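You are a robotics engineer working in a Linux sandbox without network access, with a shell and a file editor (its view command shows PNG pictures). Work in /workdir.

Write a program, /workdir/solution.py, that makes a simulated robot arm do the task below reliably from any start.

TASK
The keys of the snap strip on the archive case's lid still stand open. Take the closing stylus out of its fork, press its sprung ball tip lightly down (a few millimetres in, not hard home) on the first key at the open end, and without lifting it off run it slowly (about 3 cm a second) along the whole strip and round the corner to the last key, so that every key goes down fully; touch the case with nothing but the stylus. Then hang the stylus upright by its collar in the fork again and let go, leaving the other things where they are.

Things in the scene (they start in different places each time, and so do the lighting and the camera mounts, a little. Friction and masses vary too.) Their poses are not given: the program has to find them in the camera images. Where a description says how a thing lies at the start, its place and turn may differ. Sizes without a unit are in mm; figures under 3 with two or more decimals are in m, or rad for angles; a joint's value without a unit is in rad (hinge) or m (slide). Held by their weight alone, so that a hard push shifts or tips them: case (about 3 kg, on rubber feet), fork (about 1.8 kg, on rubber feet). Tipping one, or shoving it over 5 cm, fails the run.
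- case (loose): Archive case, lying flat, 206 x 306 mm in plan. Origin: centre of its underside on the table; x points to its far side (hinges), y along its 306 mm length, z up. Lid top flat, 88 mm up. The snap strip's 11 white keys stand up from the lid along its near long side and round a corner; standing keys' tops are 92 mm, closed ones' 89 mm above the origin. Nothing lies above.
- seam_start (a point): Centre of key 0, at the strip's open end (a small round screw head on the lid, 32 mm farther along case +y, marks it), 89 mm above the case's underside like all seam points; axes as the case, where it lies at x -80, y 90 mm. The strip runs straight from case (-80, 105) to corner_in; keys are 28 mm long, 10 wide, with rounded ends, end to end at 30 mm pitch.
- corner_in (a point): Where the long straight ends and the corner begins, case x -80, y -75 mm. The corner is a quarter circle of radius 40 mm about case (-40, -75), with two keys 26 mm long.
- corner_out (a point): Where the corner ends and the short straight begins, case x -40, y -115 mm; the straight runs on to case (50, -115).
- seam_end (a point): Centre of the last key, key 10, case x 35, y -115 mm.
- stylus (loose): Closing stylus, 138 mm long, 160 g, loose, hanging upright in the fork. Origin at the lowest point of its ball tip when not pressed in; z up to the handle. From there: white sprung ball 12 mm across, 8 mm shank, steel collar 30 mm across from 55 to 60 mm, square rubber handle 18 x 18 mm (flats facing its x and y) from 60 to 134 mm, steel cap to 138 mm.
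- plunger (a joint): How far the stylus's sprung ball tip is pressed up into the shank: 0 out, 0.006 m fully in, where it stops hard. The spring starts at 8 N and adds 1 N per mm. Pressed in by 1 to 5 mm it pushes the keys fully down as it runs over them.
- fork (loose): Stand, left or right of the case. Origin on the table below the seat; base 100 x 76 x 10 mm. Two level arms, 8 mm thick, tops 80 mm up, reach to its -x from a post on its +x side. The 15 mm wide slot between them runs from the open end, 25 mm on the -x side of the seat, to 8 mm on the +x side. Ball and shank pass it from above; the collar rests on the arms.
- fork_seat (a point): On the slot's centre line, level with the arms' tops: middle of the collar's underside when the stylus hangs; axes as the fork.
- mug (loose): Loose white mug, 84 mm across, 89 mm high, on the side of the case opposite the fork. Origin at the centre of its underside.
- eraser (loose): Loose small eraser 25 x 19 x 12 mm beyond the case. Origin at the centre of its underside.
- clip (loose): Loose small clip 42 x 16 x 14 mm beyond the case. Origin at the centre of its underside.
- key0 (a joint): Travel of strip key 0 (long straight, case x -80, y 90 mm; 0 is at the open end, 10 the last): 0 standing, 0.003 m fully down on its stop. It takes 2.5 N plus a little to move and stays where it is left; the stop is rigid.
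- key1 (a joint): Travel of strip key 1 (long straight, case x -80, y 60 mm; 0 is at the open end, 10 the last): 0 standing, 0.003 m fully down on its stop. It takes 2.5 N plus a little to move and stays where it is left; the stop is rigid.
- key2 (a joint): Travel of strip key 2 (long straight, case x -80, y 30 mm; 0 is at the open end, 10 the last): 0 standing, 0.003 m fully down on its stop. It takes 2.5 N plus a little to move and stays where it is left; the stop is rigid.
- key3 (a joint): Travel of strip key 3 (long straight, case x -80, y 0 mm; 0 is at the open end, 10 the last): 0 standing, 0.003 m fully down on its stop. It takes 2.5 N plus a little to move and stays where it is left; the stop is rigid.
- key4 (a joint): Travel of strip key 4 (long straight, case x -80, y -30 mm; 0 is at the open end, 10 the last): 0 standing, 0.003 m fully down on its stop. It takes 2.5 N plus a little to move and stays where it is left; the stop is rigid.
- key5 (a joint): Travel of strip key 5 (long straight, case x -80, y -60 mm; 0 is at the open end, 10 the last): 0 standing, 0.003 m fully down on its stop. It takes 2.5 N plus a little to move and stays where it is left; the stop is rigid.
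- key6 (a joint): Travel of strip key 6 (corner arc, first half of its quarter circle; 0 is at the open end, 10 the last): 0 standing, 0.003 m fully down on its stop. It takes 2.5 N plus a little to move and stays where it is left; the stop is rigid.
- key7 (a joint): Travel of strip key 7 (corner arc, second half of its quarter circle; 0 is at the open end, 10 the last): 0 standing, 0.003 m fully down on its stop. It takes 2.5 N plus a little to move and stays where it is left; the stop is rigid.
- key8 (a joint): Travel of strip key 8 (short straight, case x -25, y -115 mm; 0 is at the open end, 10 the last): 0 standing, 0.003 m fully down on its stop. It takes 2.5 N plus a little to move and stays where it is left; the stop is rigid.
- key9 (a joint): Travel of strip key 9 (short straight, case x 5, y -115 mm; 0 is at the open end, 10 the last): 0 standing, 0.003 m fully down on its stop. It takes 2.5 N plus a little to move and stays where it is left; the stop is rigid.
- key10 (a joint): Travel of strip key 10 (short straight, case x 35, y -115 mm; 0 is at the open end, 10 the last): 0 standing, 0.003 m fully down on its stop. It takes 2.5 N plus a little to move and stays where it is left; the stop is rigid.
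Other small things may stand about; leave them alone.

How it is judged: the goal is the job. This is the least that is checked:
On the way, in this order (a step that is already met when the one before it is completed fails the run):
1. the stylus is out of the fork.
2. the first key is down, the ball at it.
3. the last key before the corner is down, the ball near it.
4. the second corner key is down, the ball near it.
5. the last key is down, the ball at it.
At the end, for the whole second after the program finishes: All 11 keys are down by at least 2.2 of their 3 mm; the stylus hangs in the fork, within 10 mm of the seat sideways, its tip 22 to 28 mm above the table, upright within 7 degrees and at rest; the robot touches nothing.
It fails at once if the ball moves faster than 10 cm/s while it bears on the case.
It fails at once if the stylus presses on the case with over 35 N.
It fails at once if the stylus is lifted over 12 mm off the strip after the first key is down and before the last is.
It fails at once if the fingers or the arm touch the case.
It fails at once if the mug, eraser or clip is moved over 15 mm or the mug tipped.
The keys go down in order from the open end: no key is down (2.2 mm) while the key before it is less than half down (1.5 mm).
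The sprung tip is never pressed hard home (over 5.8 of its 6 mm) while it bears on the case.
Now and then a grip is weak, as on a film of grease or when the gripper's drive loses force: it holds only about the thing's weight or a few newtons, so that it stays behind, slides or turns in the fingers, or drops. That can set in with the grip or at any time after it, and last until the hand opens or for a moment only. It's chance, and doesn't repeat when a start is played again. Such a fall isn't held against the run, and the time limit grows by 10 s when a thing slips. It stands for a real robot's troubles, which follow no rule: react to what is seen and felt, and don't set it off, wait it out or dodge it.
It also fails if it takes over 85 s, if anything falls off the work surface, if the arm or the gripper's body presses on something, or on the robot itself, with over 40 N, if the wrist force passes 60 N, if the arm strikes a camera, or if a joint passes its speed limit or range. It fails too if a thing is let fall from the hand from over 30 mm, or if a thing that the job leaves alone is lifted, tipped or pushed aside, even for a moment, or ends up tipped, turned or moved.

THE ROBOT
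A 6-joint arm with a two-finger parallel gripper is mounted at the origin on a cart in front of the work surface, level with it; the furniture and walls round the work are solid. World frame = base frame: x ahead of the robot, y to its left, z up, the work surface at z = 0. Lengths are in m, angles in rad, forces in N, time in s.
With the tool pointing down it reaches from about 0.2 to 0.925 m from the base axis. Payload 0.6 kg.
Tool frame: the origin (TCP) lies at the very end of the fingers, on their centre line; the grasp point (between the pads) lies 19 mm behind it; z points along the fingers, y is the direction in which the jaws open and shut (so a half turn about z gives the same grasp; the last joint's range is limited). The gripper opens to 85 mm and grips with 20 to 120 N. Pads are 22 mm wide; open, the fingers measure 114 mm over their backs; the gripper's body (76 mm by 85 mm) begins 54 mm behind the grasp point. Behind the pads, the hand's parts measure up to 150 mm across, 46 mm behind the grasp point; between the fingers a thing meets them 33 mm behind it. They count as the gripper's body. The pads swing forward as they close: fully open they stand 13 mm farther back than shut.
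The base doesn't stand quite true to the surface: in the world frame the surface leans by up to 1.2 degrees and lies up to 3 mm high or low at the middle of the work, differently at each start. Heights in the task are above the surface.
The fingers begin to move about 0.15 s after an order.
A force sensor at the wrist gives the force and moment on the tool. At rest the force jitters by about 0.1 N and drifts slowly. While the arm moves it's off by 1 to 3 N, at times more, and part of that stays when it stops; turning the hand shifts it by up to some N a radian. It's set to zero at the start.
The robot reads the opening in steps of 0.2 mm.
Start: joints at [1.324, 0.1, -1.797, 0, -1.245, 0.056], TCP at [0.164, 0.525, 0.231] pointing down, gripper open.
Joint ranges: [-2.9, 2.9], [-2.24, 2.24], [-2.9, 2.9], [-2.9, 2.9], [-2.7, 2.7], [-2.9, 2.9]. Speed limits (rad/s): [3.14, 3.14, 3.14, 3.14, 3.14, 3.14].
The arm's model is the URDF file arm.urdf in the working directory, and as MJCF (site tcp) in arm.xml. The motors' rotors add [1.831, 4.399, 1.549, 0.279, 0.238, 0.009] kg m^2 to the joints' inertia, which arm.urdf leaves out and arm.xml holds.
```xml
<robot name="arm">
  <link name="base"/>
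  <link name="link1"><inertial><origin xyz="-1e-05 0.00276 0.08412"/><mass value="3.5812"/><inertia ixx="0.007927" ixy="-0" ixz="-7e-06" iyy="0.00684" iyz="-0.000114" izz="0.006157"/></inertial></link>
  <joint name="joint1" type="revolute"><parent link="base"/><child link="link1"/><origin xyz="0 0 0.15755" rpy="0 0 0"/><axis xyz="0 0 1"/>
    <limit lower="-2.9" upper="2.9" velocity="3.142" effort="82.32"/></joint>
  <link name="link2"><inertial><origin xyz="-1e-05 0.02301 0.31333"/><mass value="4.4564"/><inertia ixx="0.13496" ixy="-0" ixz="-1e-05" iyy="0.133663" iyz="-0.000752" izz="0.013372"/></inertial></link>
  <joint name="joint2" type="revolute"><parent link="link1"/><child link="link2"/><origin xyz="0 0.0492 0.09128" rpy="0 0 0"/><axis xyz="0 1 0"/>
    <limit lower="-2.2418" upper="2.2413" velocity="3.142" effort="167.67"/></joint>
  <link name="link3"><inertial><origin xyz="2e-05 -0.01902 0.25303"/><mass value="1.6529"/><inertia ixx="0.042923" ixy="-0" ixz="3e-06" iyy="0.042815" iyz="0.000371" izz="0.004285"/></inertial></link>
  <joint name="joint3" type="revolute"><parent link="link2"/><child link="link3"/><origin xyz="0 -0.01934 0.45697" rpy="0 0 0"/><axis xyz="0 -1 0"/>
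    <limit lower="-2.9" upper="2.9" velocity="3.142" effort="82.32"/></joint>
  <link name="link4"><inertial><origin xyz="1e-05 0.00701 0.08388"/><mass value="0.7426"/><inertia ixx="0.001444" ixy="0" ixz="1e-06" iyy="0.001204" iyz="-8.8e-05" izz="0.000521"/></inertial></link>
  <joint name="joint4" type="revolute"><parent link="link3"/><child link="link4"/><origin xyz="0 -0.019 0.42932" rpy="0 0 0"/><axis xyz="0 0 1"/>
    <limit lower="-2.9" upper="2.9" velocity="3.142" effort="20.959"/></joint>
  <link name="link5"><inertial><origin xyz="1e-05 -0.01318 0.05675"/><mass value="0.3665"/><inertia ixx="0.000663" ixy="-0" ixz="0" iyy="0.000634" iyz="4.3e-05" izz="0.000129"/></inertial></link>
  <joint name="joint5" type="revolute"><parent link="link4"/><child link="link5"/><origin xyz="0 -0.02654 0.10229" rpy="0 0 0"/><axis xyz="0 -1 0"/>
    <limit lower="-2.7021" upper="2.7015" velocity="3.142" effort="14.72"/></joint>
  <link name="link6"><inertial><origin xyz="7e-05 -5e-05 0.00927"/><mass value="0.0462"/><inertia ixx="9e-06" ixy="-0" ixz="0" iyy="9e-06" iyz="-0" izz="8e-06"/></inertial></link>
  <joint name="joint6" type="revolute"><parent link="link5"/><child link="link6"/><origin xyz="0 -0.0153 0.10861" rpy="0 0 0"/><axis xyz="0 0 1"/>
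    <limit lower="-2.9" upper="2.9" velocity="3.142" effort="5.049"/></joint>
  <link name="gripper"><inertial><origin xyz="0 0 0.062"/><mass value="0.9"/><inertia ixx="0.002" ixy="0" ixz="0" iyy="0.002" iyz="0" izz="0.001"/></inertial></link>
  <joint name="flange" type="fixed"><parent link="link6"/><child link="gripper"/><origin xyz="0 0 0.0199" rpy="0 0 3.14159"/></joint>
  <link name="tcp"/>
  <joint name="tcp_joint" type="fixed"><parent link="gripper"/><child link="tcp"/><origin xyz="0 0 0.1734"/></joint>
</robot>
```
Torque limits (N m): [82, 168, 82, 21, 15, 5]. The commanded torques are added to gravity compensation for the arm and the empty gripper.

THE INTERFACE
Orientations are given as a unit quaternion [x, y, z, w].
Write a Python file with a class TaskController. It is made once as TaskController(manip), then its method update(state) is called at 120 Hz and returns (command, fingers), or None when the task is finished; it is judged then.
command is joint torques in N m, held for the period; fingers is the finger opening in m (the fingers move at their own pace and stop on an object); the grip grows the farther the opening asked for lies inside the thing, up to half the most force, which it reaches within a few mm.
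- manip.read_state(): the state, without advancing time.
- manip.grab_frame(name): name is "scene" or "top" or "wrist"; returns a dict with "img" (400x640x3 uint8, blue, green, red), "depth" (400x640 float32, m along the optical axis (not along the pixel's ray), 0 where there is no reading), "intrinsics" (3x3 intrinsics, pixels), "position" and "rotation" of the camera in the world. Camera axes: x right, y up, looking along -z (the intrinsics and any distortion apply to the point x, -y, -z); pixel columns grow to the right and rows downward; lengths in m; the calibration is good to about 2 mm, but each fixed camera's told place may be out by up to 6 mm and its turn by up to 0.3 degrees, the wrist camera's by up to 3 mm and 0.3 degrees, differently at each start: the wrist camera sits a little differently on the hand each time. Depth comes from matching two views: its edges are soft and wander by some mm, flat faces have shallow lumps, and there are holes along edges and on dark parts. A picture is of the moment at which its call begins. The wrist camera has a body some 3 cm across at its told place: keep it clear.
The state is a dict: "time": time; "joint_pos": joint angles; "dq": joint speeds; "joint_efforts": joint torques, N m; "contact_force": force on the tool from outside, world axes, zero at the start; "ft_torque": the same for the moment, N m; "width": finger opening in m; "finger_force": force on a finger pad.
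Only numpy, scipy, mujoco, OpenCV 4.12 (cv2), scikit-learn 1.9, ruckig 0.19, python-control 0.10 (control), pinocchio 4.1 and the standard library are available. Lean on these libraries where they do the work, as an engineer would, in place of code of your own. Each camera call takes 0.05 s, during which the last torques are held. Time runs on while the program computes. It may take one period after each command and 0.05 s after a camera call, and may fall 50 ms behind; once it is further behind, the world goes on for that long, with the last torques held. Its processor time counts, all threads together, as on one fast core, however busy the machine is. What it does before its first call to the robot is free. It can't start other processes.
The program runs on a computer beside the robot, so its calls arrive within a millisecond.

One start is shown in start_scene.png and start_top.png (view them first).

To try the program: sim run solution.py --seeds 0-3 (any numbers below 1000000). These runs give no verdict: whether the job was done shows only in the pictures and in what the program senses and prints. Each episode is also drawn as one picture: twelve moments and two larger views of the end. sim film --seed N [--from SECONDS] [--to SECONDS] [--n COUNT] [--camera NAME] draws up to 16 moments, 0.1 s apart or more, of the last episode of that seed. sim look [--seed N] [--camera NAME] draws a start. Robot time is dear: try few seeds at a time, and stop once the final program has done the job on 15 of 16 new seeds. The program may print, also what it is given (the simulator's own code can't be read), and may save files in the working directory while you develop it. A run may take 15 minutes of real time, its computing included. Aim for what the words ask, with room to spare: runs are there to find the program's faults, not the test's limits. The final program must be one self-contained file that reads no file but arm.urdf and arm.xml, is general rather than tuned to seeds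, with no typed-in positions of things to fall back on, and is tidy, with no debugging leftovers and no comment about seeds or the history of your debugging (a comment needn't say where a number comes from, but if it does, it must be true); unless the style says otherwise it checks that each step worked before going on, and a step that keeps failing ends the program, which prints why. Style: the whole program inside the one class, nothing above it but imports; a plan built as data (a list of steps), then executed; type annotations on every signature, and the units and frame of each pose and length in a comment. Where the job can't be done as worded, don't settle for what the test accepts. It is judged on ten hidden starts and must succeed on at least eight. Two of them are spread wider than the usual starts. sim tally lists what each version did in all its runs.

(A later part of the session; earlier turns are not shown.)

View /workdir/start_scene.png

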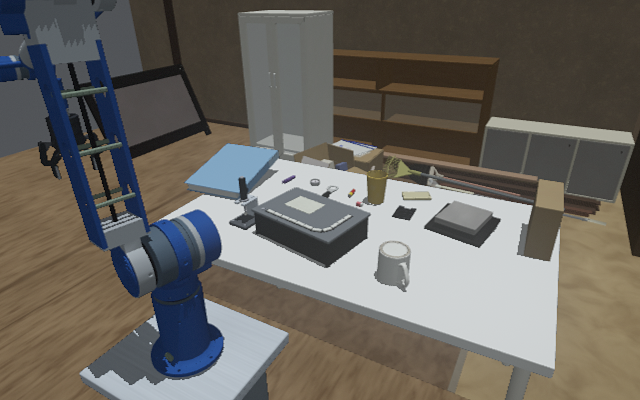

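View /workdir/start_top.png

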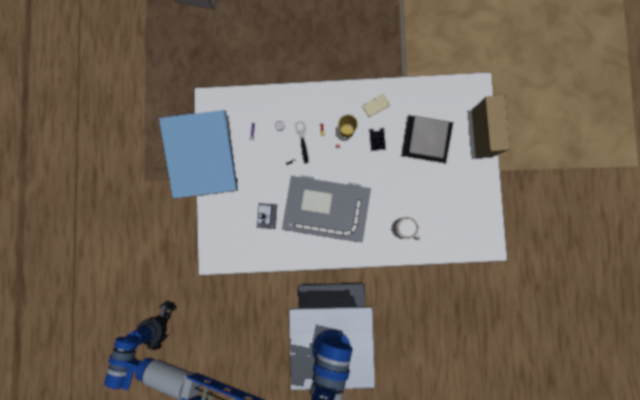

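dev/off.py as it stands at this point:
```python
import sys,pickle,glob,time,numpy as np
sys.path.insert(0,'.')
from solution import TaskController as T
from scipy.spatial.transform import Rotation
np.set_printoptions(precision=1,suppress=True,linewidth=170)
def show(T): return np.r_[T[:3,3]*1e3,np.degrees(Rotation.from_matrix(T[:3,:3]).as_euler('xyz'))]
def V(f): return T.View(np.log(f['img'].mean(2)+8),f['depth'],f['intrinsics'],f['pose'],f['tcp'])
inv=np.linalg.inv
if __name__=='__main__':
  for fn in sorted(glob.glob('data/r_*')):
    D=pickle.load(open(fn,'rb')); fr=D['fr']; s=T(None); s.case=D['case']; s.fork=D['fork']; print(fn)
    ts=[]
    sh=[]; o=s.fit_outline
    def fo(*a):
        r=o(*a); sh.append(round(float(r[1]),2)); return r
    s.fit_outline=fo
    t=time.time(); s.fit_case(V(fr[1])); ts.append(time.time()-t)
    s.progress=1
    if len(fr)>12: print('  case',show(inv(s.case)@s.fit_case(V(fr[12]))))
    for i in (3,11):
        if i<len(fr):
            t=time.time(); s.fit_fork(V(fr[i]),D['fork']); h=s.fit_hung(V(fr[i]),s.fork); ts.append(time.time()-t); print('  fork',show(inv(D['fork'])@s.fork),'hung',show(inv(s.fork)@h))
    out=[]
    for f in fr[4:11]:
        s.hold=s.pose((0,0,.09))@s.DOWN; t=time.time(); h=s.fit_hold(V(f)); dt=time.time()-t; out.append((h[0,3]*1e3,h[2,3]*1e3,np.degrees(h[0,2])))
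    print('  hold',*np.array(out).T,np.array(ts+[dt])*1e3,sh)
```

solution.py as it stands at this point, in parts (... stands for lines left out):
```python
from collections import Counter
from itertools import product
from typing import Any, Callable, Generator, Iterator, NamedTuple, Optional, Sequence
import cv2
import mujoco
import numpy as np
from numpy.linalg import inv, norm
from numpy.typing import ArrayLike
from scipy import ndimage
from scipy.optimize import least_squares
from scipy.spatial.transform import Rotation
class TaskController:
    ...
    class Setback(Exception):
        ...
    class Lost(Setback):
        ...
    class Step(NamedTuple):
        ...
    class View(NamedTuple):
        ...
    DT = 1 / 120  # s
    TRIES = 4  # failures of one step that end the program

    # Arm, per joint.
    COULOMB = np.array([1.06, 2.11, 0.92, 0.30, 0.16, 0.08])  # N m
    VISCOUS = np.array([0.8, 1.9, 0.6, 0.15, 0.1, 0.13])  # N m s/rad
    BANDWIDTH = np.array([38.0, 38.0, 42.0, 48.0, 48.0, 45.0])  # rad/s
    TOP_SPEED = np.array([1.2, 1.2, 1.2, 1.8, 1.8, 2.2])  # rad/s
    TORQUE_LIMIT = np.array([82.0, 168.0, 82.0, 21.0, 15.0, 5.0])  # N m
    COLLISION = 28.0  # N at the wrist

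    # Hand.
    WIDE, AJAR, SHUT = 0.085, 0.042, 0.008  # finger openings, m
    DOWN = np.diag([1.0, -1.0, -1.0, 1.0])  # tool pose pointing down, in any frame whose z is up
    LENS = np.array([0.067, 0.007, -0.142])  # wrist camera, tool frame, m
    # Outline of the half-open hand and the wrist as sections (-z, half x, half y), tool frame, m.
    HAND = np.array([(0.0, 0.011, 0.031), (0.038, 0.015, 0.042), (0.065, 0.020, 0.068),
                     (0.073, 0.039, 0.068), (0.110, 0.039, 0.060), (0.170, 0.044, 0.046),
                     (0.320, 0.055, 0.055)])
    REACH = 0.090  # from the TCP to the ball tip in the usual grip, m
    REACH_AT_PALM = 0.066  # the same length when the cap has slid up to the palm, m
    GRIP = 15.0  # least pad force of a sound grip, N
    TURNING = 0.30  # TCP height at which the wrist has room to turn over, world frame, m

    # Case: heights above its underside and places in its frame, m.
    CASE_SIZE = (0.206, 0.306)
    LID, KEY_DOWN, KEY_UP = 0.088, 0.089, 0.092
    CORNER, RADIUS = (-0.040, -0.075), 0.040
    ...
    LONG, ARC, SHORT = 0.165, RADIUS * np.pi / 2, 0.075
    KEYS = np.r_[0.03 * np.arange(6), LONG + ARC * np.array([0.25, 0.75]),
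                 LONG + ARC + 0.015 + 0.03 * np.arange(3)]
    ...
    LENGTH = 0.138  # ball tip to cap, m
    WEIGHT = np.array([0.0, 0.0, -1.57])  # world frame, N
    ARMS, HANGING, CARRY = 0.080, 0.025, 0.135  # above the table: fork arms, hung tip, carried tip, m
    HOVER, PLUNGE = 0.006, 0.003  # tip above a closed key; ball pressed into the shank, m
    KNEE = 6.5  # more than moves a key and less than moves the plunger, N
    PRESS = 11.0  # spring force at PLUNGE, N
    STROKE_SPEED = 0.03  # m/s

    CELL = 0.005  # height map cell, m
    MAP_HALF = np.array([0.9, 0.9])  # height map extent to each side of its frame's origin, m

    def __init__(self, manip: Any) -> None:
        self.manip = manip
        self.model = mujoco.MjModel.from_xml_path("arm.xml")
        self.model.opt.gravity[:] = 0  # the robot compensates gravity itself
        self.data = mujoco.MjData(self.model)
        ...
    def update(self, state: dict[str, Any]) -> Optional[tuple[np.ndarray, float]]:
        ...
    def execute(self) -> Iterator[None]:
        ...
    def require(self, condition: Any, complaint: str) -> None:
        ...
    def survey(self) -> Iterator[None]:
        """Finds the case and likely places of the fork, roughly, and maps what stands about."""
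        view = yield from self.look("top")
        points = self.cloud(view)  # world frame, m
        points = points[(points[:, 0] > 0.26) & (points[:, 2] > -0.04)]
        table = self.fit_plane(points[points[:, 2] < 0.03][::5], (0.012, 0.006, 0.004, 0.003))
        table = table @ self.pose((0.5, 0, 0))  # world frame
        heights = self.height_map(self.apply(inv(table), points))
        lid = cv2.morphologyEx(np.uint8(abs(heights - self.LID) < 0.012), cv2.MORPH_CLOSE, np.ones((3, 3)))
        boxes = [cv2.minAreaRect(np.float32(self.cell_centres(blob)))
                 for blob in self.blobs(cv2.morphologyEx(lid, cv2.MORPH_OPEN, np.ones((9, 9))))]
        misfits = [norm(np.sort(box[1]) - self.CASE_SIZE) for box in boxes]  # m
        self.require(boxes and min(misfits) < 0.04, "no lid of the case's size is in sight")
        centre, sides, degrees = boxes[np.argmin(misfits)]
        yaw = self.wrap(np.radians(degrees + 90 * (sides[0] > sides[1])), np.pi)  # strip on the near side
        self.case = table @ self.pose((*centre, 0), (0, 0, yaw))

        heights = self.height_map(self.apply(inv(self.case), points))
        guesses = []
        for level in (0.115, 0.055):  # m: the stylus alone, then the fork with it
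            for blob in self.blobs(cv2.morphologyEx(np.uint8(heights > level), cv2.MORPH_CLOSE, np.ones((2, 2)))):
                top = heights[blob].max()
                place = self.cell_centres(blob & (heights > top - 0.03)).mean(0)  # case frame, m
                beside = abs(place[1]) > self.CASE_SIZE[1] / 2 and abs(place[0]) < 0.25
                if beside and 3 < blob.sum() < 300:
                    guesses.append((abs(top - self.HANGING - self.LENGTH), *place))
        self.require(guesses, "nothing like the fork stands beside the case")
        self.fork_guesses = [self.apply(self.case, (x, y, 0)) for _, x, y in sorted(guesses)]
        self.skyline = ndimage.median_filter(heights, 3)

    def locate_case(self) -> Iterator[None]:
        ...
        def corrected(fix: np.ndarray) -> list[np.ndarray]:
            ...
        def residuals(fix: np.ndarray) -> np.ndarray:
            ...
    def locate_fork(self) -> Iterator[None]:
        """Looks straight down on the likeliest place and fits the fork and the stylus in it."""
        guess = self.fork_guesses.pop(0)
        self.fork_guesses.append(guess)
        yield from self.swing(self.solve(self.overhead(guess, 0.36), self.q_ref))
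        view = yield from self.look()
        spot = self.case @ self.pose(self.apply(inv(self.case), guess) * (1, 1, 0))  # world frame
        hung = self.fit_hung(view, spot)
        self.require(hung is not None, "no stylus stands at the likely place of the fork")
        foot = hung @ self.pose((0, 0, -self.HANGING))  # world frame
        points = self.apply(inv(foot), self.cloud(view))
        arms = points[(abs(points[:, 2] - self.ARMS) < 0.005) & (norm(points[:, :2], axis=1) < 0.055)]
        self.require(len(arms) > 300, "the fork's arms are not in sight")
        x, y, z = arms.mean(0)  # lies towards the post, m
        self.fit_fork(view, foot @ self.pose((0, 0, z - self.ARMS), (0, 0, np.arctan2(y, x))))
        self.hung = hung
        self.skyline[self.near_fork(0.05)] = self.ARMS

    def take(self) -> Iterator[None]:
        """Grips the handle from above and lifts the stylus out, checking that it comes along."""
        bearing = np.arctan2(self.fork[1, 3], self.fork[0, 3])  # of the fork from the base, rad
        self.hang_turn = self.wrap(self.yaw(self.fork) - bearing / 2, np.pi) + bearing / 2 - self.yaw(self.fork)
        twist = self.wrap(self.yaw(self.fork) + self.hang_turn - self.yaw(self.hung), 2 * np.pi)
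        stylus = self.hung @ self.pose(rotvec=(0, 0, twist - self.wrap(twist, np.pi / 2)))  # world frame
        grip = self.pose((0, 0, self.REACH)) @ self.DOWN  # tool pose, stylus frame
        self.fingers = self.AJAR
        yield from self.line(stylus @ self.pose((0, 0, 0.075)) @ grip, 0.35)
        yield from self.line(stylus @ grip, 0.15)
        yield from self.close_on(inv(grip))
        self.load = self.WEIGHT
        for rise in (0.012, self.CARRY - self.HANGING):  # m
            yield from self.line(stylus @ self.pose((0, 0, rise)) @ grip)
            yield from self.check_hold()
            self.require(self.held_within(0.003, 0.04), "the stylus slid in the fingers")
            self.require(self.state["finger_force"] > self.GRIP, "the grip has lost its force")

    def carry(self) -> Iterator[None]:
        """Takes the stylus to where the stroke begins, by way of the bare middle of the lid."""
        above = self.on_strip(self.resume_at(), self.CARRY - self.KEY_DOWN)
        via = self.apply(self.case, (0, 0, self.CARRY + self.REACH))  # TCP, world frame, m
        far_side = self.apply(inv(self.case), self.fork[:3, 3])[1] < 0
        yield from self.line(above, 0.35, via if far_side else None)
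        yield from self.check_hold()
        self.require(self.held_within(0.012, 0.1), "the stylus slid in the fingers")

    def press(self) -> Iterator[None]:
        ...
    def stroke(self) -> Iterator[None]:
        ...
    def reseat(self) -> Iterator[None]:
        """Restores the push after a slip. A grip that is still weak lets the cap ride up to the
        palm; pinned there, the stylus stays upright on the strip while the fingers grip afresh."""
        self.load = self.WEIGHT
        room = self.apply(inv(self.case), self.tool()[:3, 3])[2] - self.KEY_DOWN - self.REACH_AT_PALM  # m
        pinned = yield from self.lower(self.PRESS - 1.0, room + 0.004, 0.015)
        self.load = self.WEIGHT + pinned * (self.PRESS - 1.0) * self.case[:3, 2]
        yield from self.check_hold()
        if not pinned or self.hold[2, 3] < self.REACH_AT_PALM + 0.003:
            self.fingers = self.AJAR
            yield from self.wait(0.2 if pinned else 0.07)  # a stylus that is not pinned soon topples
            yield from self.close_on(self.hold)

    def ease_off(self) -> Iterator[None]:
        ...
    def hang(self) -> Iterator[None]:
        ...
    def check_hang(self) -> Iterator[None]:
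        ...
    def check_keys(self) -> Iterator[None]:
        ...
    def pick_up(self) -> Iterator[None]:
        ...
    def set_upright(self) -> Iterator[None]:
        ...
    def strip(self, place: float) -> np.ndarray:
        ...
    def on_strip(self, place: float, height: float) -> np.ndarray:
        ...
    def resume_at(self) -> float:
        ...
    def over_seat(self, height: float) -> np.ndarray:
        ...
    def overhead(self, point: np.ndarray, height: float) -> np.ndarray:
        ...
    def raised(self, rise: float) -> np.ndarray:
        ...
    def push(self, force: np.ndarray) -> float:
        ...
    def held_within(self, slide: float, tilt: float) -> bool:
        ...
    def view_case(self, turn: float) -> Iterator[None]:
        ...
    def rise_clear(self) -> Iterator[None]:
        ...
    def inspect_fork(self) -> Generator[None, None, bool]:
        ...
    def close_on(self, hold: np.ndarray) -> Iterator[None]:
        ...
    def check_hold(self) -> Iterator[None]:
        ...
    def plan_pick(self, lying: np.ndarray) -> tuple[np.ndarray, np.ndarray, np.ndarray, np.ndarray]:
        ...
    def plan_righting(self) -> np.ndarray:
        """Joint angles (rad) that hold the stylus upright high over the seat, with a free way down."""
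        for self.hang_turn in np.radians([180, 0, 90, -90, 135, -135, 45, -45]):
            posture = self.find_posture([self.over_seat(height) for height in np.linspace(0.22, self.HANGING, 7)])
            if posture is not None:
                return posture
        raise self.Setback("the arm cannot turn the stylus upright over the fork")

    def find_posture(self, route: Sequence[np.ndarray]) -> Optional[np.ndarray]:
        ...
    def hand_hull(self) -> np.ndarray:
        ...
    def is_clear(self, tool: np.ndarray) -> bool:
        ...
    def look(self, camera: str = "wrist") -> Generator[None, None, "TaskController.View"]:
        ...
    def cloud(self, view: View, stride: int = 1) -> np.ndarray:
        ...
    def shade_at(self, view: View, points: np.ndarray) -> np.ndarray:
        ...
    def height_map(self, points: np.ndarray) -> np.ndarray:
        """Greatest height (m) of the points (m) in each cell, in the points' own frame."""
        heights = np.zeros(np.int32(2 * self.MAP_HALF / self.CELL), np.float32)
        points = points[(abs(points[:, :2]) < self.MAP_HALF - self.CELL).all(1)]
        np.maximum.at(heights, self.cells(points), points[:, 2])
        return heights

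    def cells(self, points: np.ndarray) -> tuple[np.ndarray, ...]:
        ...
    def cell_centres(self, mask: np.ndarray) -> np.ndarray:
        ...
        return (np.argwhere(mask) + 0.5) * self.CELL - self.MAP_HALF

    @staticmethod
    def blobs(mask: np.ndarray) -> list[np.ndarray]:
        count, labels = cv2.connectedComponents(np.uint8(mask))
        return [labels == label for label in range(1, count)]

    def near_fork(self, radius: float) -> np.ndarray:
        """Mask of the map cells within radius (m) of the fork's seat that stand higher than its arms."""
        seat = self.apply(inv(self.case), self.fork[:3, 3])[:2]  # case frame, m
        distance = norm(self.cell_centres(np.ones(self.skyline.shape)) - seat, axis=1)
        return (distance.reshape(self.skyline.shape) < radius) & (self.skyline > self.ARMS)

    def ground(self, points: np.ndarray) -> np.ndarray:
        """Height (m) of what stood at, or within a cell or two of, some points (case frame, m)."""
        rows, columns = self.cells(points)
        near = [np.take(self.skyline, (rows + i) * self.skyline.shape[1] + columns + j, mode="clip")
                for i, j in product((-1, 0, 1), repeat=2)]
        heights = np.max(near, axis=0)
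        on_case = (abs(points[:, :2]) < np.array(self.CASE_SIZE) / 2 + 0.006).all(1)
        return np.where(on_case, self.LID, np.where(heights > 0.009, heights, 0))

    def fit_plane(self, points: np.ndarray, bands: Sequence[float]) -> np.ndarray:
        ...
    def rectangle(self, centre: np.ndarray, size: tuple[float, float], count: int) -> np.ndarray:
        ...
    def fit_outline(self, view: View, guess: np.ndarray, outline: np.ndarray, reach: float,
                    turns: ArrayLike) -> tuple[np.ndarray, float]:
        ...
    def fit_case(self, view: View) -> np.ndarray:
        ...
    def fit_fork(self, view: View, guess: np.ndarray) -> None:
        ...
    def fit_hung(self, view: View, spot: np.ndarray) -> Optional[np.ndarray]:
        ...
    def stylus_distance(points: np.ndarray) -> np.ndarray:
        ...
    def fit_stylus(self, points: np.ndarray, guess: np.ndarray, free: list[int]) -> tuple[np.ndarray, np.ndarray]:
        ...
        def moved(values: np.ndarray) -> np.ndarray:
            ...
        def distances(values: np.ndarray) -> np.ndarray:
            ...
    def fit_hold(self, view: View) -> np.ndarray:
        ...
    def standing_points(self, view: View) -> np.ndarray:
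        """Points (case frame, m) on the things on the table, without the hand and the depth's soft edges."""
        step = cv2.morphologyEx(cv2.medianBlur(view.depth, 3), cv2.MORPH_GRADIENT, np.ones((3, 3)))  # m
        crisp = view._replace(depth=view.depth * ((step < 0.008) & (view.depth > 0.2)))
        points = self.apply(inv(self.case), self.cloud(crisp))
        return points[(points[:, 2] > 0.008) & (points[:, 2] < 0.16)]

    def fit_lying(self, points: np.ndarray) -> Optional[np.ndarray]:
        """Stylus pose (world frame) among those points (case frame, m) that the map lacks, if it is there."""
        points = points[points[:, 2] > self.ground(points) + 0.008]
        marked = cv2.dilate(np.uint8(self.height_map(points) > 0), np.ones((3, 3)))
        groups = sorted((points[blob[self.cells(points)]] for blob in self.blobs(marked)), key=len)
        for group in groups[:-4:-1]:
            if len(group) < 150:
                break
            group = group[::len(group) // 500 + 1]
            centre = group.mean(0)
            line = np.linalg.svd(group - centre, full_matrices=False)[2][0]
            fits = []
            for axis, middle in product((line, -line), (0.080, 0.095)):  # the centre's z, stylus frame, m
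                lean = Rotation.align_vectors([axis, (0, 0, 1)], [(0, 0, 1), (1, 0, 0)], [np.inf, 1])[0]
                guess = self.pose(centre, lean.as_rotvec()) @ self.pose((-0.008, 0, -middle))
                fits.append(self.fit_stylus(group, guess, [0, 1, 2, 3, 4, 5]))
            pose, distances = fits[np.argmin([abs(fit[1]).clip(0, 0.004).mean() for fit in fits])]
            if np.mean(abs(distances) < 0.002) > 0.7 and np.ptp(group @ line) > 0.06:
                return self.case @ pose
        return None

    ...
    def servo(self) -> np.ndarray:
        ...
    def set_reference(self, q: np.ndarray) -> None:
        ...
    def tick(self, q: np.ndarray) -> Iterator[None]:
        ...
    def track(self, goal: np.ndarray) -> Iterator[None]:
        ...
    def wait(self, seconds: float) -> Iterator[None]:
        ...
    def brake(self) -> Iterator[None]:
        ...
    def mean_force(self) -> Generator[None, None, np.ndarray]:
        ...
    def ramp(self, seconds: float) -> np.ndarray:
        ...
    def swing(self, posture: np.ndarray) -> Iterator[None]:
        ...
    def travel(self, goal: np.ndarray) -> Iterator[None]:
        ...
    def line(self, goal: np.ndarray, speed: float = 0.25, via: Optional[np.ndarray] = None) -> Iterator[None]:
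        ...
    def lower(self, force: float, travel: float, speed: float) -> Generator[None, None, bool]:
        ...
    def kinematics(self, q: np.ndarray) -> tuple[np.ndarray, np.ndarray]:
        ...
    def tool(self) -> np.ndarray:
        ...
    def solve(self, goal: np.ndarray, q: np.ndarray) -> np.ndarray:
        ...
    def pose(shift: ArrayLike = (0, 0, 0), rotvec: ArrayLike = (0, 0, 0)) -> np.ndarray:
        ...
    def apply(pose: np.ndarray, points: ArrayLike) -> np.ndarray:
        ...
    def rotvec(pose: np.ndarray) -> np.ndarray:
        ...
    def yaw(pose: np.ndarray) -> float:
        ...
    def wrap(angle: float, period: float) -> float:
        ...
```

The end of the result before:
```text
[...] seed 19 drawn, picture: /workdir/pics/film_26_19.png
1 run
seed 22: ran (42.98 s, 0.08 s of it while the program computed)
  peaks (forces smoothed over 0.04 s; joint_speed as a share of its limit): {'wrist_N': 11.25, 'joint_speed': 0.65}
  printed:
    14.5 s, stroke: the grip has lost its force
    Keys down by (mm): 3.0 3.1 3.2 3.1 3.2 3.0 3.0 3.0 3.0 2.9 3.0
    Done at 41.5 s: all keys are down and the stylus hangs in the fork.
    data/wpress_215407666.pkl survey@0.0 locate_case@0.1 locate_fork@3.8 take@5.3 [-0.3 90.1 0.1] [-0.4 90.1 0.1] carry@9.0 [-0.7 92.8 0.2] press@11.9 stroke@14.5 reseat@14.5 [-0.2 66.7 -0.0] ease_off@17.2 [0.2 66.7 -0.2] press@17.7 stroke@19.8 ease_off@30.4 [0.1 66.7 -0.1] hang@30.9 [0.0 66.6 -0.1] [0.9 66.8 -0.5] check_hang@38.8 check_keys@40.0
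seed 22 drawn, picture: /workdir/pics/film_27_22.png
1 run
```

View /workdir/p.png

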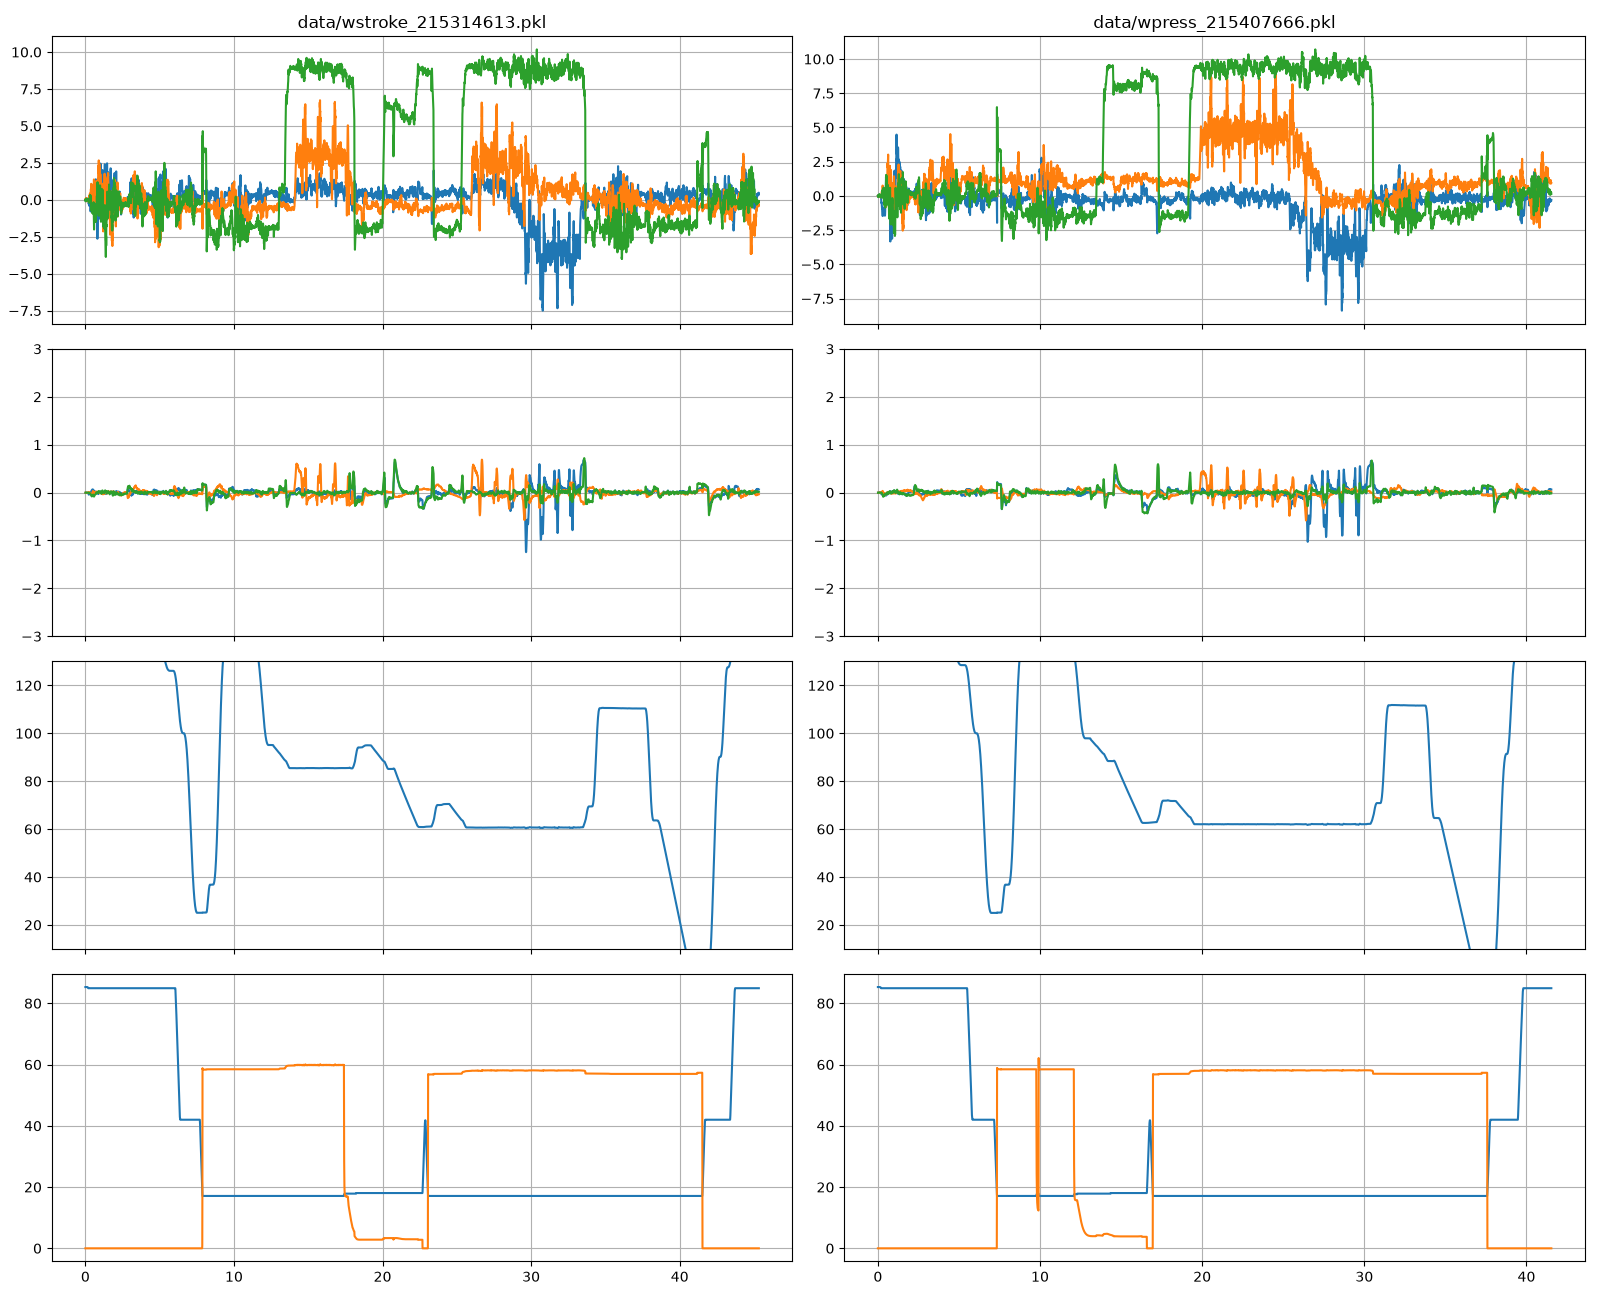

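```bash
cd /workdir; python - <<'E'
s=open('solution.py').read()
def rep(a,b):
    global s
    assert s.count(a)==1,a
    s=s.replace(a,b)
def between(a,b,new):
    global s
    i=s.index(a); j=s.index(b,i); s=s[:i]+new+s[j:]
between("        pinned = yield from self.lower","            self.fingers = self.AJAR\n            yield from self.wait(0.2 if",'''        bearing = yield from self.lower(self.PRESS - 1.0, room + 0.004, 0.015)
        self.load = self.WEIGHT + bearing * (self.PRESS - 1.0) * self.case[:3, 2]
        yield from self.check_hold()
        pinned = bearing and self.hold[2, 3] < self.REACH_AT_PALM + 0.003
        if pinned or not bearing or self.state["finger_force"] < self.GRIP:
''')
rep("GRIP = 15.0","GRIP = 30.0")
rep("(0, 0, self.CARRY + self.REACH))","(0.06, 0.08, self.CARRY + self.REACH))")
open('solution.py','w').write(s)
E
python dev/mk.py dlid carry 1.55 0 0.4; python dev/mk.py dback hang 1.5 0 0.4; python dev/mk.py dfork take 3.1 0 0.4;  python dev/mk.py wcorner stroke 6.3 9 99
sim run dev/t_dlid.py --seeds 22; sim run dev/t_dback.py --seeds 23; sim run dev/t_dfork.py --seeds 24; sim run dev/t_wcorner.py --seeds 25
```

```text
seed 22: ran (65.98 s, 0.13 s of it while the program computed)
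  peaks (forces smoothed over 0.04 s; joint_speed as a share of its limit): {'wrist_N': 11.37, 'joint_speed': 0.65}
  printed:
    11.2 s, carry: the stylus has left the fingers
    Keys down by (mm): -0.0 -0.0 0.1 -0.0 0.2 -0.1 0.1 0.2 0.1 -0.1 0.1
    31.7 s, check_keys: keys [0, 1, 2, 3, 4, 5, 6, 7, 8, 9, 10] are not down
    Keys down by (mm): 3.2 3.1 3.2 3.1 3.0 2.9 3.1 3.0 2.9 2.9 3.0
    Done at 64.6 s: all keys are down and the stylus hangs in the fork.
    data/dlid_215561956.pkl survey@0.0 locate_case@0.1 locate_fork@3.8 take@5.3 [-0.3 90.1 0.1] [-0.4 90.1 0.1] carry@9.0 pick_up@11.2 set_upright@18.1 [66.5 61.6 -48.4] hang@21.7 [66.7 61.4 -48.5] [66.6 61.5 -48.4] check_hang@27.6 check_keys@30.2 take@31.8 [-0.2 90.1 -0.0] [-0.6 90.0 0.2] carry@37.0 [-0.3 90.0 0.0] press@40.4 stroke@43.1 ease_off@53.6 [-0.5 90.0 0.1] hang@54.2 [-0.2 90.1 -0.0] [0.7 90.0 -0.5] check_hang@62.0 check_keys@63.0
seed 22 drawn, picture: /workdir/pics/film_28_22.png
1 run
seed 23: ran (38.18 s)
  peaks (forces smoothed over 0.04 s; joint_speed as a share of its limit): {'wrist_N': 11.35, 'joint_speed': 0.65}
  printed:
    28.5 s, hang: the stylus has left the fingers
    30.5 s, pick_up: there is no free way to the viewpoint
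    32.6 s, pick_up: there is no free way to the viewpoint
    34.7 s, pick_up: there is no free way to the viewpoint
    36.8 s, pick_up: there is no free way to the viewpoint
    Giving up: pick_up failed 4 times, last because there is no free way to the viewpoint.
    data/dback_215642347.pkl survey@0.0 locate_case@0.1 locate_fork@4.0 take@5.5 [0.1 90.4 -0.1] [-0.7 90.4 0.3] carry@9.2 [-0.4 90.4 0.1] press@12.6 stroke@15.3 ease_off@25.8 [-0.7 90.5 0.2] hang@26.4 pick_up@28.5 pick_up@30.6 pick_up@32.7 pick_up@34.8
seed 23 drawn, picture: /workdir/pics/film_29_23.png
1 run
seed 24: ran (47.69 s, 0.13 s of it while the program computed)
  peaks (forces smoothed over 0.04 s; joint_speed as a share of its limit): {'wrist_N': 11.18, 'joint_speed': 0.65}
  printed:
    9.3 s, take: the stylus has left the fingers
    Keys down by (mm): 0.0 0.0 0.2 0.2 -0.1 -0.0 0.1 0.1 0.1 -0.2 -0.1
    12.8 s, check_keys: keys [0, 1, 2, 3, 4, 5, 6, 7, 8, 9, 10] are not down
    Keys down by (mm): 2.9 3.2 3.0 2.9 3.1 2.7 3.2 3.2 2.9 3.0 3.0
    Done at 46.3 s: all keys are down and the stylus hangs in the fork.
    data/dfork_215743922.pkl survey@0.0 locate_case@0.1 locate_fork@4.0 take@5.5 [-0.2 90.0 0.1] pick_up@9.3 set_upright@10.8 hang@10.8 check_hang@10.8 check_keys@11.3 take@12.9 [-0.4 90.1 0.1] [-0.3 90.0 0.1] carry@18.2 [-0.6 90.0 0.3] press@21.7 stroke@24.3 ease_off@34.9 [-0.4 90.1 0.2] hang@35.4 [-0.3 90.0 0.1] [0.6 90.0 -0.4] check_hang@43.7 check_keys@44.8
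seed 24 drawn, picture: /workdir/pics/film_30_24.png
1 run
seed 25: ran (42.65 s, 0.07 s of it while the program computed)
  peaks (forces smoothed over 0.04 s; joint_speed as a share of its limit): {'wrist_N': 11.19, 'joint_speed': 0.65}
  printed:
    22.3 s, stroke: the grip has lost its force
    Keys down by (mm): 3.3 3.1 3.0 2.8 2.8 3.0 3.2 3.1 3.2 3.0 2.9
    Done at 41.2 s: all keys are down and the stylus hangs in the fork.
    data/wcorner_215829874.pkl survey@0.0 locate_case@0.1 locate_fork@4.0 take@5.7 [-0.4 89.4 -0.0] [-0.9 89.3 0.2] carry@9.4 [-0.6 89.4 0.1] press@13.3 stroke@15.8 reseat@22.5 [-0.7 89.2 0.1] ease_off@23.3 [-1.6 85.7 1.0] press@23.8 stroke@25.9 ease_off@30.4 [-1.9 85.6 1.1] hang@31.0 [-1.9 85.7 1.1] [-0.6 85.7 0.4] check_hang@38.6 check_keys@39.6
seed 25 drawn, picture: /workdir/pics/film_31_25.png
1 run
```

```bash
cd /workdir; cat > dev/a7.py <<'E'
import sys; sys.path.insert(0,'dev')
from off import *
import cv2
D=pickle.load(open(sorted(glob.glob('data/dback*'))[-1],'rb')); s=T(None); s.case=D['case']; s.skyline=D['sky']; L=D['log']
print(show(s.case),show(D['fork']),[(i,round(f['t'],1)) for i,f in enumerate(D['fr'])]); 
for f in D['fr'][8:11]:
    l=s.fit_lying(s.standing_points(V(f))); print(show(f['tcp']), None if l is None else (s.apply(l,(0,0,.09))*1e3,l[:3,2]*100))
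cv2.imwrite('m0.png',np.hstack([f['img'] for f in D['fr'][8:11]]))
E
python dev/a7.py
```

View /workdir/pics/film_29_23.png

View /workdir/pics/film_28_22.png

```text
[561.8  45.1   4.5  -0.6  -0.3   3.8] [ 411.2 -267.9    6.7   -0.7   -0.1   22.6] [(0, 0.1), (1, 2.3), (2, 4.0), (3, 5.5), (4, 8.2), (5, 9.2), (6, 12.6), (7, 26.4), (8, 29.7), (9, 30.5), (10, 31.8), (11, 32.6), (12, 33.9), (13, 34.7), (14, 36.0), (15, 36.8)]
[ 344.3 -260.9  228.   180.    -0.     0.1] None
[ 343.  -258.4  337.9 -180.     0.     0. ] (array([ 19.1, -56.7,   3.4]), array([94.2, 33.5, -0. ]))
[ 344.3 -260.8  228.1  180.    -0.    -0.1] (array([ 395.6, -279.2,   77.9]), array([ 73.6, -67.7,  -0.1]))
```

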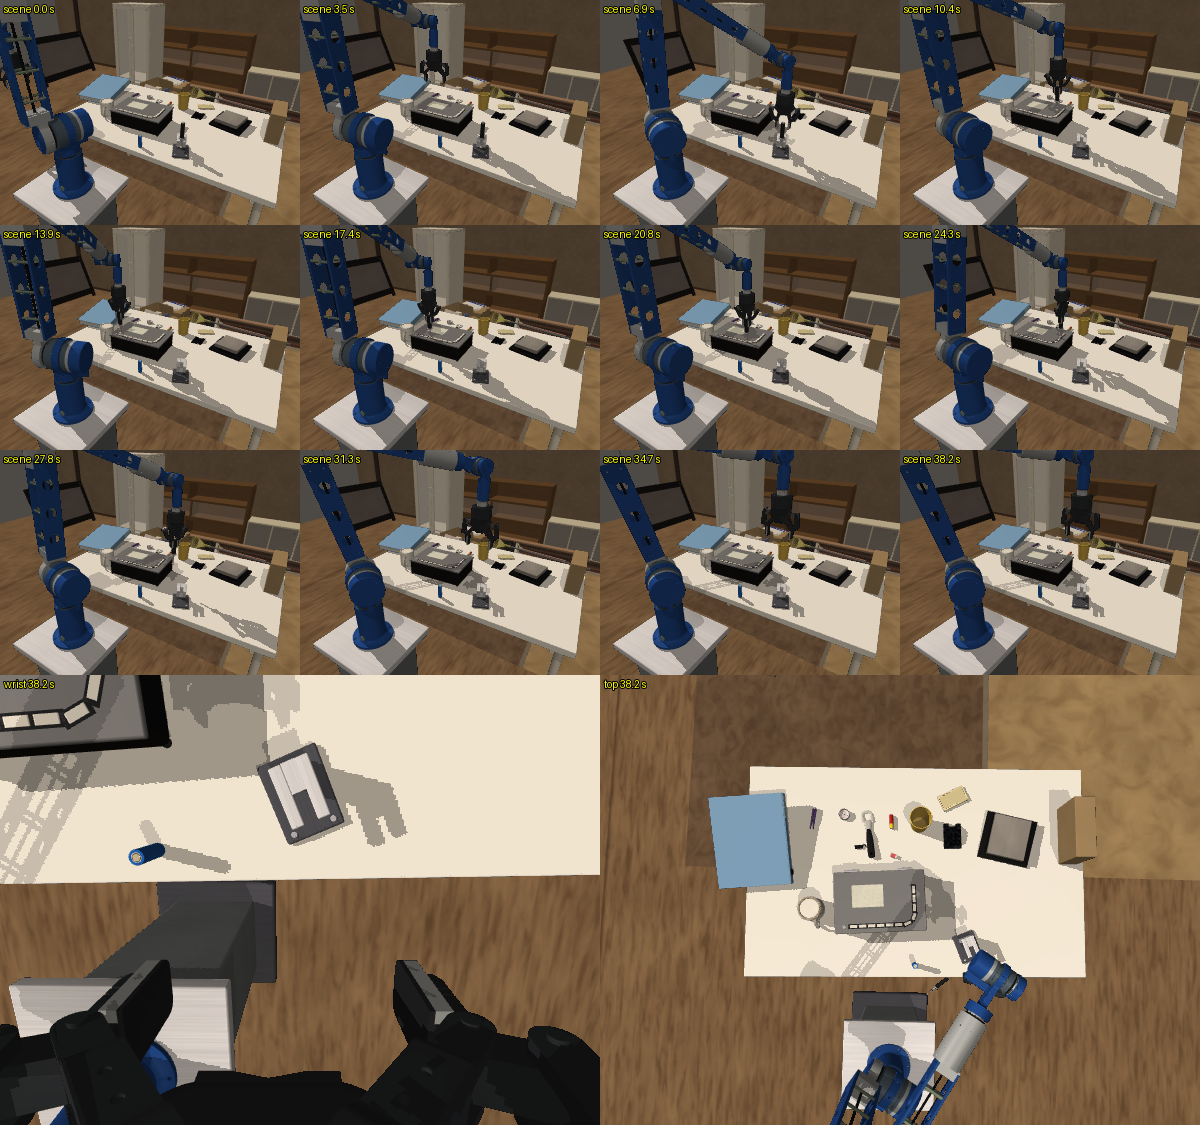

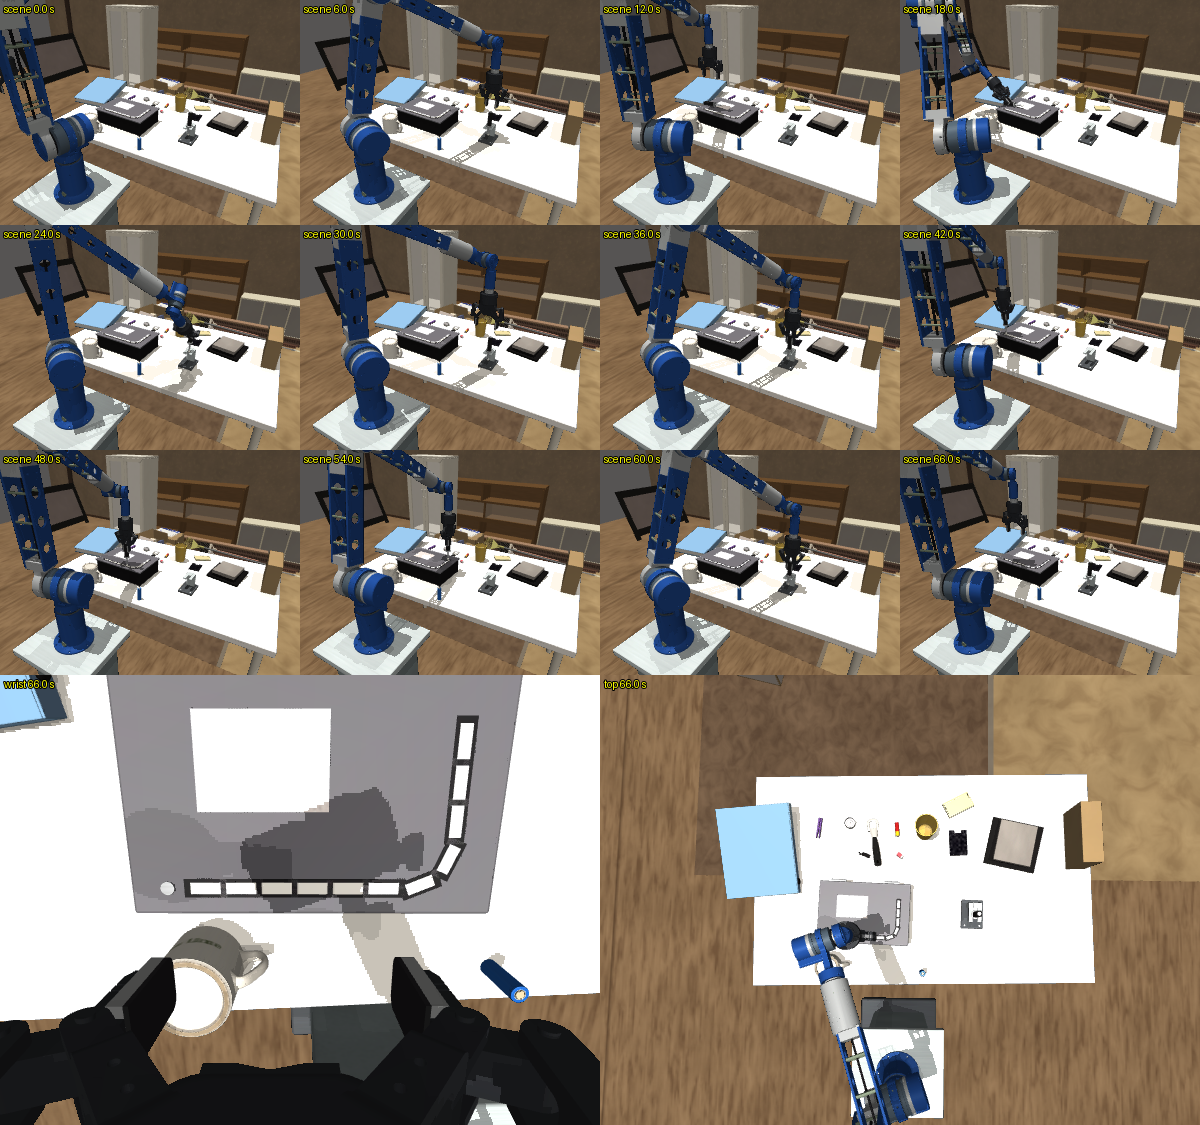

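```bash
cd /workdir; python - <<'E'
s=open('solution.py').read()
def rep(a,b):
    global s
    assert s.count(a)==1,a
    s=s.replace(a,b)
def between(a,b,new):
    global s
    i=s.index(a); j=s.index(b,i); s=s[:i]+new+s[j:]
rep('''        points = points[(points[:, 0] > 0.26) & (points[:, 2] > -0.04)]''','''        points = points[(points[:, 0] > self.OWN_SPACE) & (points[:, 2] > -0.04)]''')
rep('''    COLLISION = 28.0  # N at the wrist
''','''    COLLISION = 28.0  # N at the wrist
    OWN_SPACE = 0.26  # world x up to which the cameras see the robot and its cart, m
''')
rep('''        table = self.fit_plane(points[points[:, 2] < 0.03][::5], (0.012, 0.006, 0.004, 0.003))
        table = table @ self.pose((0.5, 0, 0))  # world frame
''','''        table = self.fit_plane(points[points[:, 2] < 0.03][::5], (0.012, 0.006, 0.004, 0.003))  # world frame
''')
rep("MAP_HALF = np.array([0.9, 0.9])  #","MAP_HALF = 1.0  #")
rep("np.zeros(np.int32(2 * self.MAP_HALF / self.CELL), np.float32)","np.zeros([round(2 * self.MAP_HALF / self.CELL)] * 2, np.float32)")
between("        lid = cv2.morphologyEx(np.uint8(abs(heights","        misfits = [norm(np.sort",'''        lid = cv2.morphologyEx(np.uint8(abs(heights - self.LID) < 0.012), cv2.MORPH_CLOSE, np.ones((3, 3)))
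        wider_than_mug = cv2.getStructuringElement(cv2.MORPH_ELLIPSE, (23, 23))  # cells
        lid = cv2.morphologyEx(np.uint8(ndimage.binary_fill_holes(lid)), cv2.MORPH_OPEN, wider_than_mug)
        boxes = [cv2.minAreaRect(np.float32(self.cell_centres(blob))) for blob in self.blobs(lid)]
''')
rep("        self.skyline[self.near_fork(0.05)] = self.ARMS\n","        self.map_fork()\n")
between("    def near_fork(","    def ground(",'''    def map_fork(self) -> None:
        """Redraws the fork in the height map, without the stylus."""
        places = self.cell_centres(np.ones(self.skyline.shape))  # case frame, m
        x, y, _ = self.apply(inv(self.fork) @ self.case, np.c_[places, np.zeros(len(places))]).T  # fork frame, m
        self.skyline.flat[(abs(x - 0.005) < 0.055) & (abs(y) < 0.042)] = 0.010
        self.skyline.flat[(abs(x - 0.008) < 0.037) & (abs(y) < 0.026)] = self.ARMS

''')
rep('''        points = self.apply(inv(self.case), self.cloud(crisp))
''','''        points = self.cloud(crisp)  # world frame, m
        points = self.apply(inv(self.case), points[points[:, 0] > self.OWN_SPACE])
''')
rep('''            if np.mean(abs(distances) < 0.002) > 0.7 and np.ptp(group @ line) > 0.06:
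''','''            along = self.apply(inv(pose), group[abs(distances) < 0.002])[:, 2]  # stylus frame, m
            if len(along) > 0.7 * len(group) and along.min() < 0.062 and np.ptp(along) > 0.06:
''')
between("        bearing = np.arctan2(self.fork[1, 3]","        grip = self.pose((0, 0, self.REACH))",'''        heading = self.wrap(self.yaw(self.fork), np.pi)  # hand's yaw with the jaws across the slot, world frame, rad
        self.hang_turn = heading - self.yaw(self.fork)
        twist = heading - self.yaw(self.hung)  # rad; whole quarter turns of it leave the handle's flats alike
        stylus = self.hung @ self.pose(rotvec=(0, 0, twist - self.wrap(twist, np.pi / 2)))  # world frame
''')
rep('''        for self.hang_turn in np.radians([180, 0, 90, -90, 135, -135, 45, -45]):
''','''        for turn in np.radians([180, 0, 90, -90, 135, -135, 45, -45]):
            self.hang_turn = turn
''')
open('solution.py','w').write(s)
E
cat > dev/a8.py <<'E'
import sys; sys.path.insert(0,'dev')
from off import *
def drive(g):
    for _ in g: pass
for fn in sorted(glob.glob('data/*.pkl')):
    D=pickle.load(open(fn,'rb'))
    if not isinstance(D,dict): continue
    s=T(None); fr=D['fr']; f=fr[0]
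    def look(c='wrist'):
        return V(f); yield
    s.look=look; t=time.time(); drive(s.survey()); t=time.time()-t
    print(fn[5:14],show(inv(D['case'])@s.case)[[0,1,5]],(s.fork_guesses[0]-D['fork'][:3,3])[:2]*1e3,len(s.fork_guesses),round(t,2),end=' ')
    s.case=D['case']; s.fork=D['fork']; s.map_fork(); hits=[]
    for i,f in enumerate(fr[1:],1):
        if f['tcp'][2,3]>.21 and f['tcp'][2,2]<-.95:
            l=s.fit_lying(s.standing_points(V(f)))
            if l is not None: hits.append((i,(s.apply(l,(0,0,.09))*1e3).round()))
    print(hits)
D=pickle.load(open('data/wstroke_215314613.pkl','rb')); s.case=D['case']
for f in D['fr'][-7:]:
    p=s.apply(inv(s.case),s.cloud(V(f))); p=p[abs(p[:,2]-.089)<.008]; x,y,z=s.apply(inv(s.strip(.12)),p).T
    a,b=(abs(y)<.01)&(abs(x)<.003),(abs(y)<.01)&(abs(abs(x)-.013)<.004)
    if a.any(): print(f['t'],4-1e3*(np.median(z[a])-np.median(z[b])))
E
OMP_NUM_THREADS=1 python dev/a8.py
```

```text
dback_215 [ 3.7 -3.6  0.8] [-0.9 -0.2] 6 0.09 [(6, array([613., 387.,  26.]))]
dfork_215 [-4.2 11.3 -0.2] [-4.6 10.2] 3 0.08 []
dlid_2155 [3.7 2.3 1.8] [3.6 2.9] 4 0.06 [(1, array([374., 192.,  52.])), (2, array([622., 384.,  22.])), (6, array([608., 540.,  22.])), (7, array([528., 228.,  97.])), (12, array([614., 382.,  19.])), (15, array([620., 409.,  27.]))]
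drop_2148 [7.2 2.2 0.4] [ 4.3 -0.2] 3 0.05 [(6, array([ 546., -141.,    9.])), (7, array([ 543., -141.,    9.])), (8, array([ 547., -142.,   10.])), (9, array([ 546., -141.,   10.])), (10, array([ 543., -141.,    9.])), (11, array([ 544., -142.,   10.])), (12, array([ 546., -145.,   10.])), (13, array([ 546., -142.,    9.])), (14, array([ 544., -142.,   10.])), (15, array([ 543., -145.,   10.])), (16, array([ 546., -143.,    9.])), (17, array([ 544., -142.,   10.]))]
drop_2151 [7.4 2.2 0.4] [ 4.3 -0.2] 3 0.06 [(6, array([ 543., -143.,    9.])), (7, array([ 544., -142.,   10.]))]
plain_214 [2.8 7.2 0.6] [3.  6.3] 4 0.07 [(3, array([626., 383.,  35.])), (5, array([605., 548.,  34.])), (8, array([602., 543.,  32.])), (10, array([617., 382.,  32.]))]
r_2138742 [10.7  1.4  0.7] [10.2  2.5] 5 0.06 [(2, array([420., 285., 123.])), (12, array([427., 269., 123.]))]
r_2138767 [5.9 1.6 0.8] [3.3 0.2] 3 0.06 []
r_2138768 [ 4.  -1.  -1.8] [ 1.  -0.2] 3 0.07 []
r_2139577 [0.8 6.6 1.1] [1.4 2.8] 3 0.07 [(1, array([ 861., -331.,    8.])), (2, array([ 475., -254.,   56.])), (11, array([605., 520.,  32.]))]
r_2139593 [-5.1 -5.2 -0.5] [-9.8 -2.2] 3 0.06 []
r_2139603 [ 3.9  7.2 -0.7] [1.6 5.3] 3 0.06 [(12, array([528., 294.,  63.]))]
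r_2139619 [ 9.6  4.6 -1.2] [5.7 7. ] 4 0.06 []
r_2140121 [ 4.   8.6 -1.1] [-1.6  6.6] 5 0.06 [(2, array([427., 185., 127.])), (12, array([428., 185., 122.]))]
r_2140159 [-2.3  2.   0.2] [-0.4  3.9] 3 0.06 [(1, array([ 514., -278.,   57.])), (2, array([ 514., -278.,   56.]))]
r_2140165 [4.2 5.4 0.8] [0.4 6.9] 4 0.06 [(1, array([426., 209.,  64.])), (12, array([439., 222.,  73.]))]
r_2140179 [ 0.9 -3.6  0.6] [-3.7 -4.1] 5 0.08 []
r_2141581 [5.9 1.6 0.8] [3.3 0.2] 3 0.06 []
wcorner_2 [ 0.3 -1.6  2.9] [-4.1 -1. ] 6 0.07 [(2, array([424., 287.,  60.])), (6, array([627., 384.,  25.]))]
wpress_21 [ 7.   7.2 -0.9] [ 4.  11.2] 4 0.06 [(2, array([ 451., -194.,  127.])), (9, array([479., 316.,  81.]))]
wpress_21 [3.6 2.3 1.8] [3.6 3. ] 4 0.07 [(1, array([372., 191.,  54.])), (2, array([624., 384.,  22.])), (6, array([619., 454.,  22.])), (13, array([381., 191.,  53.]))]
wstroke_2 [ 5.2 11.5  1.7] [4.5 8.8] 3 0.07 [(8, array([605., 550.,  34.])), (9, array([361., -69.,  10.])), (10, array([357., -70.,   9.])), (14, array([608., 548.,  35.])), (18, array([ 482., -316.,   75.])), (22, array([608., 549.,  35.]))]
wstroke_2 [ 5.1 11.3  1.7] [4.5 8.7] 3 0.07 [(2, array([ 480., -302.,   74.]))]
wstroke_2 [ 5.1 11.5  1.7] [4.5 8.9] 3 0.07 [(14, array([608., 550.,  35.]))]
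wtake_214 [ 0.8 -7.5  1.3] [-0.  -4.9] 5 0.08 [(3, array([621., 398.,  27.])), (6, array([614., 397.,  26.])), (8, array([615., 401.,  25.])), (11, array([619., 442.,  27.])), (13, array([617., 398.,  26.]))]
22.4833 3.058969055770796
23.8417 3.23578160852166
34.0417 2.9717147408962994
45.3333 2.643605678596655
```

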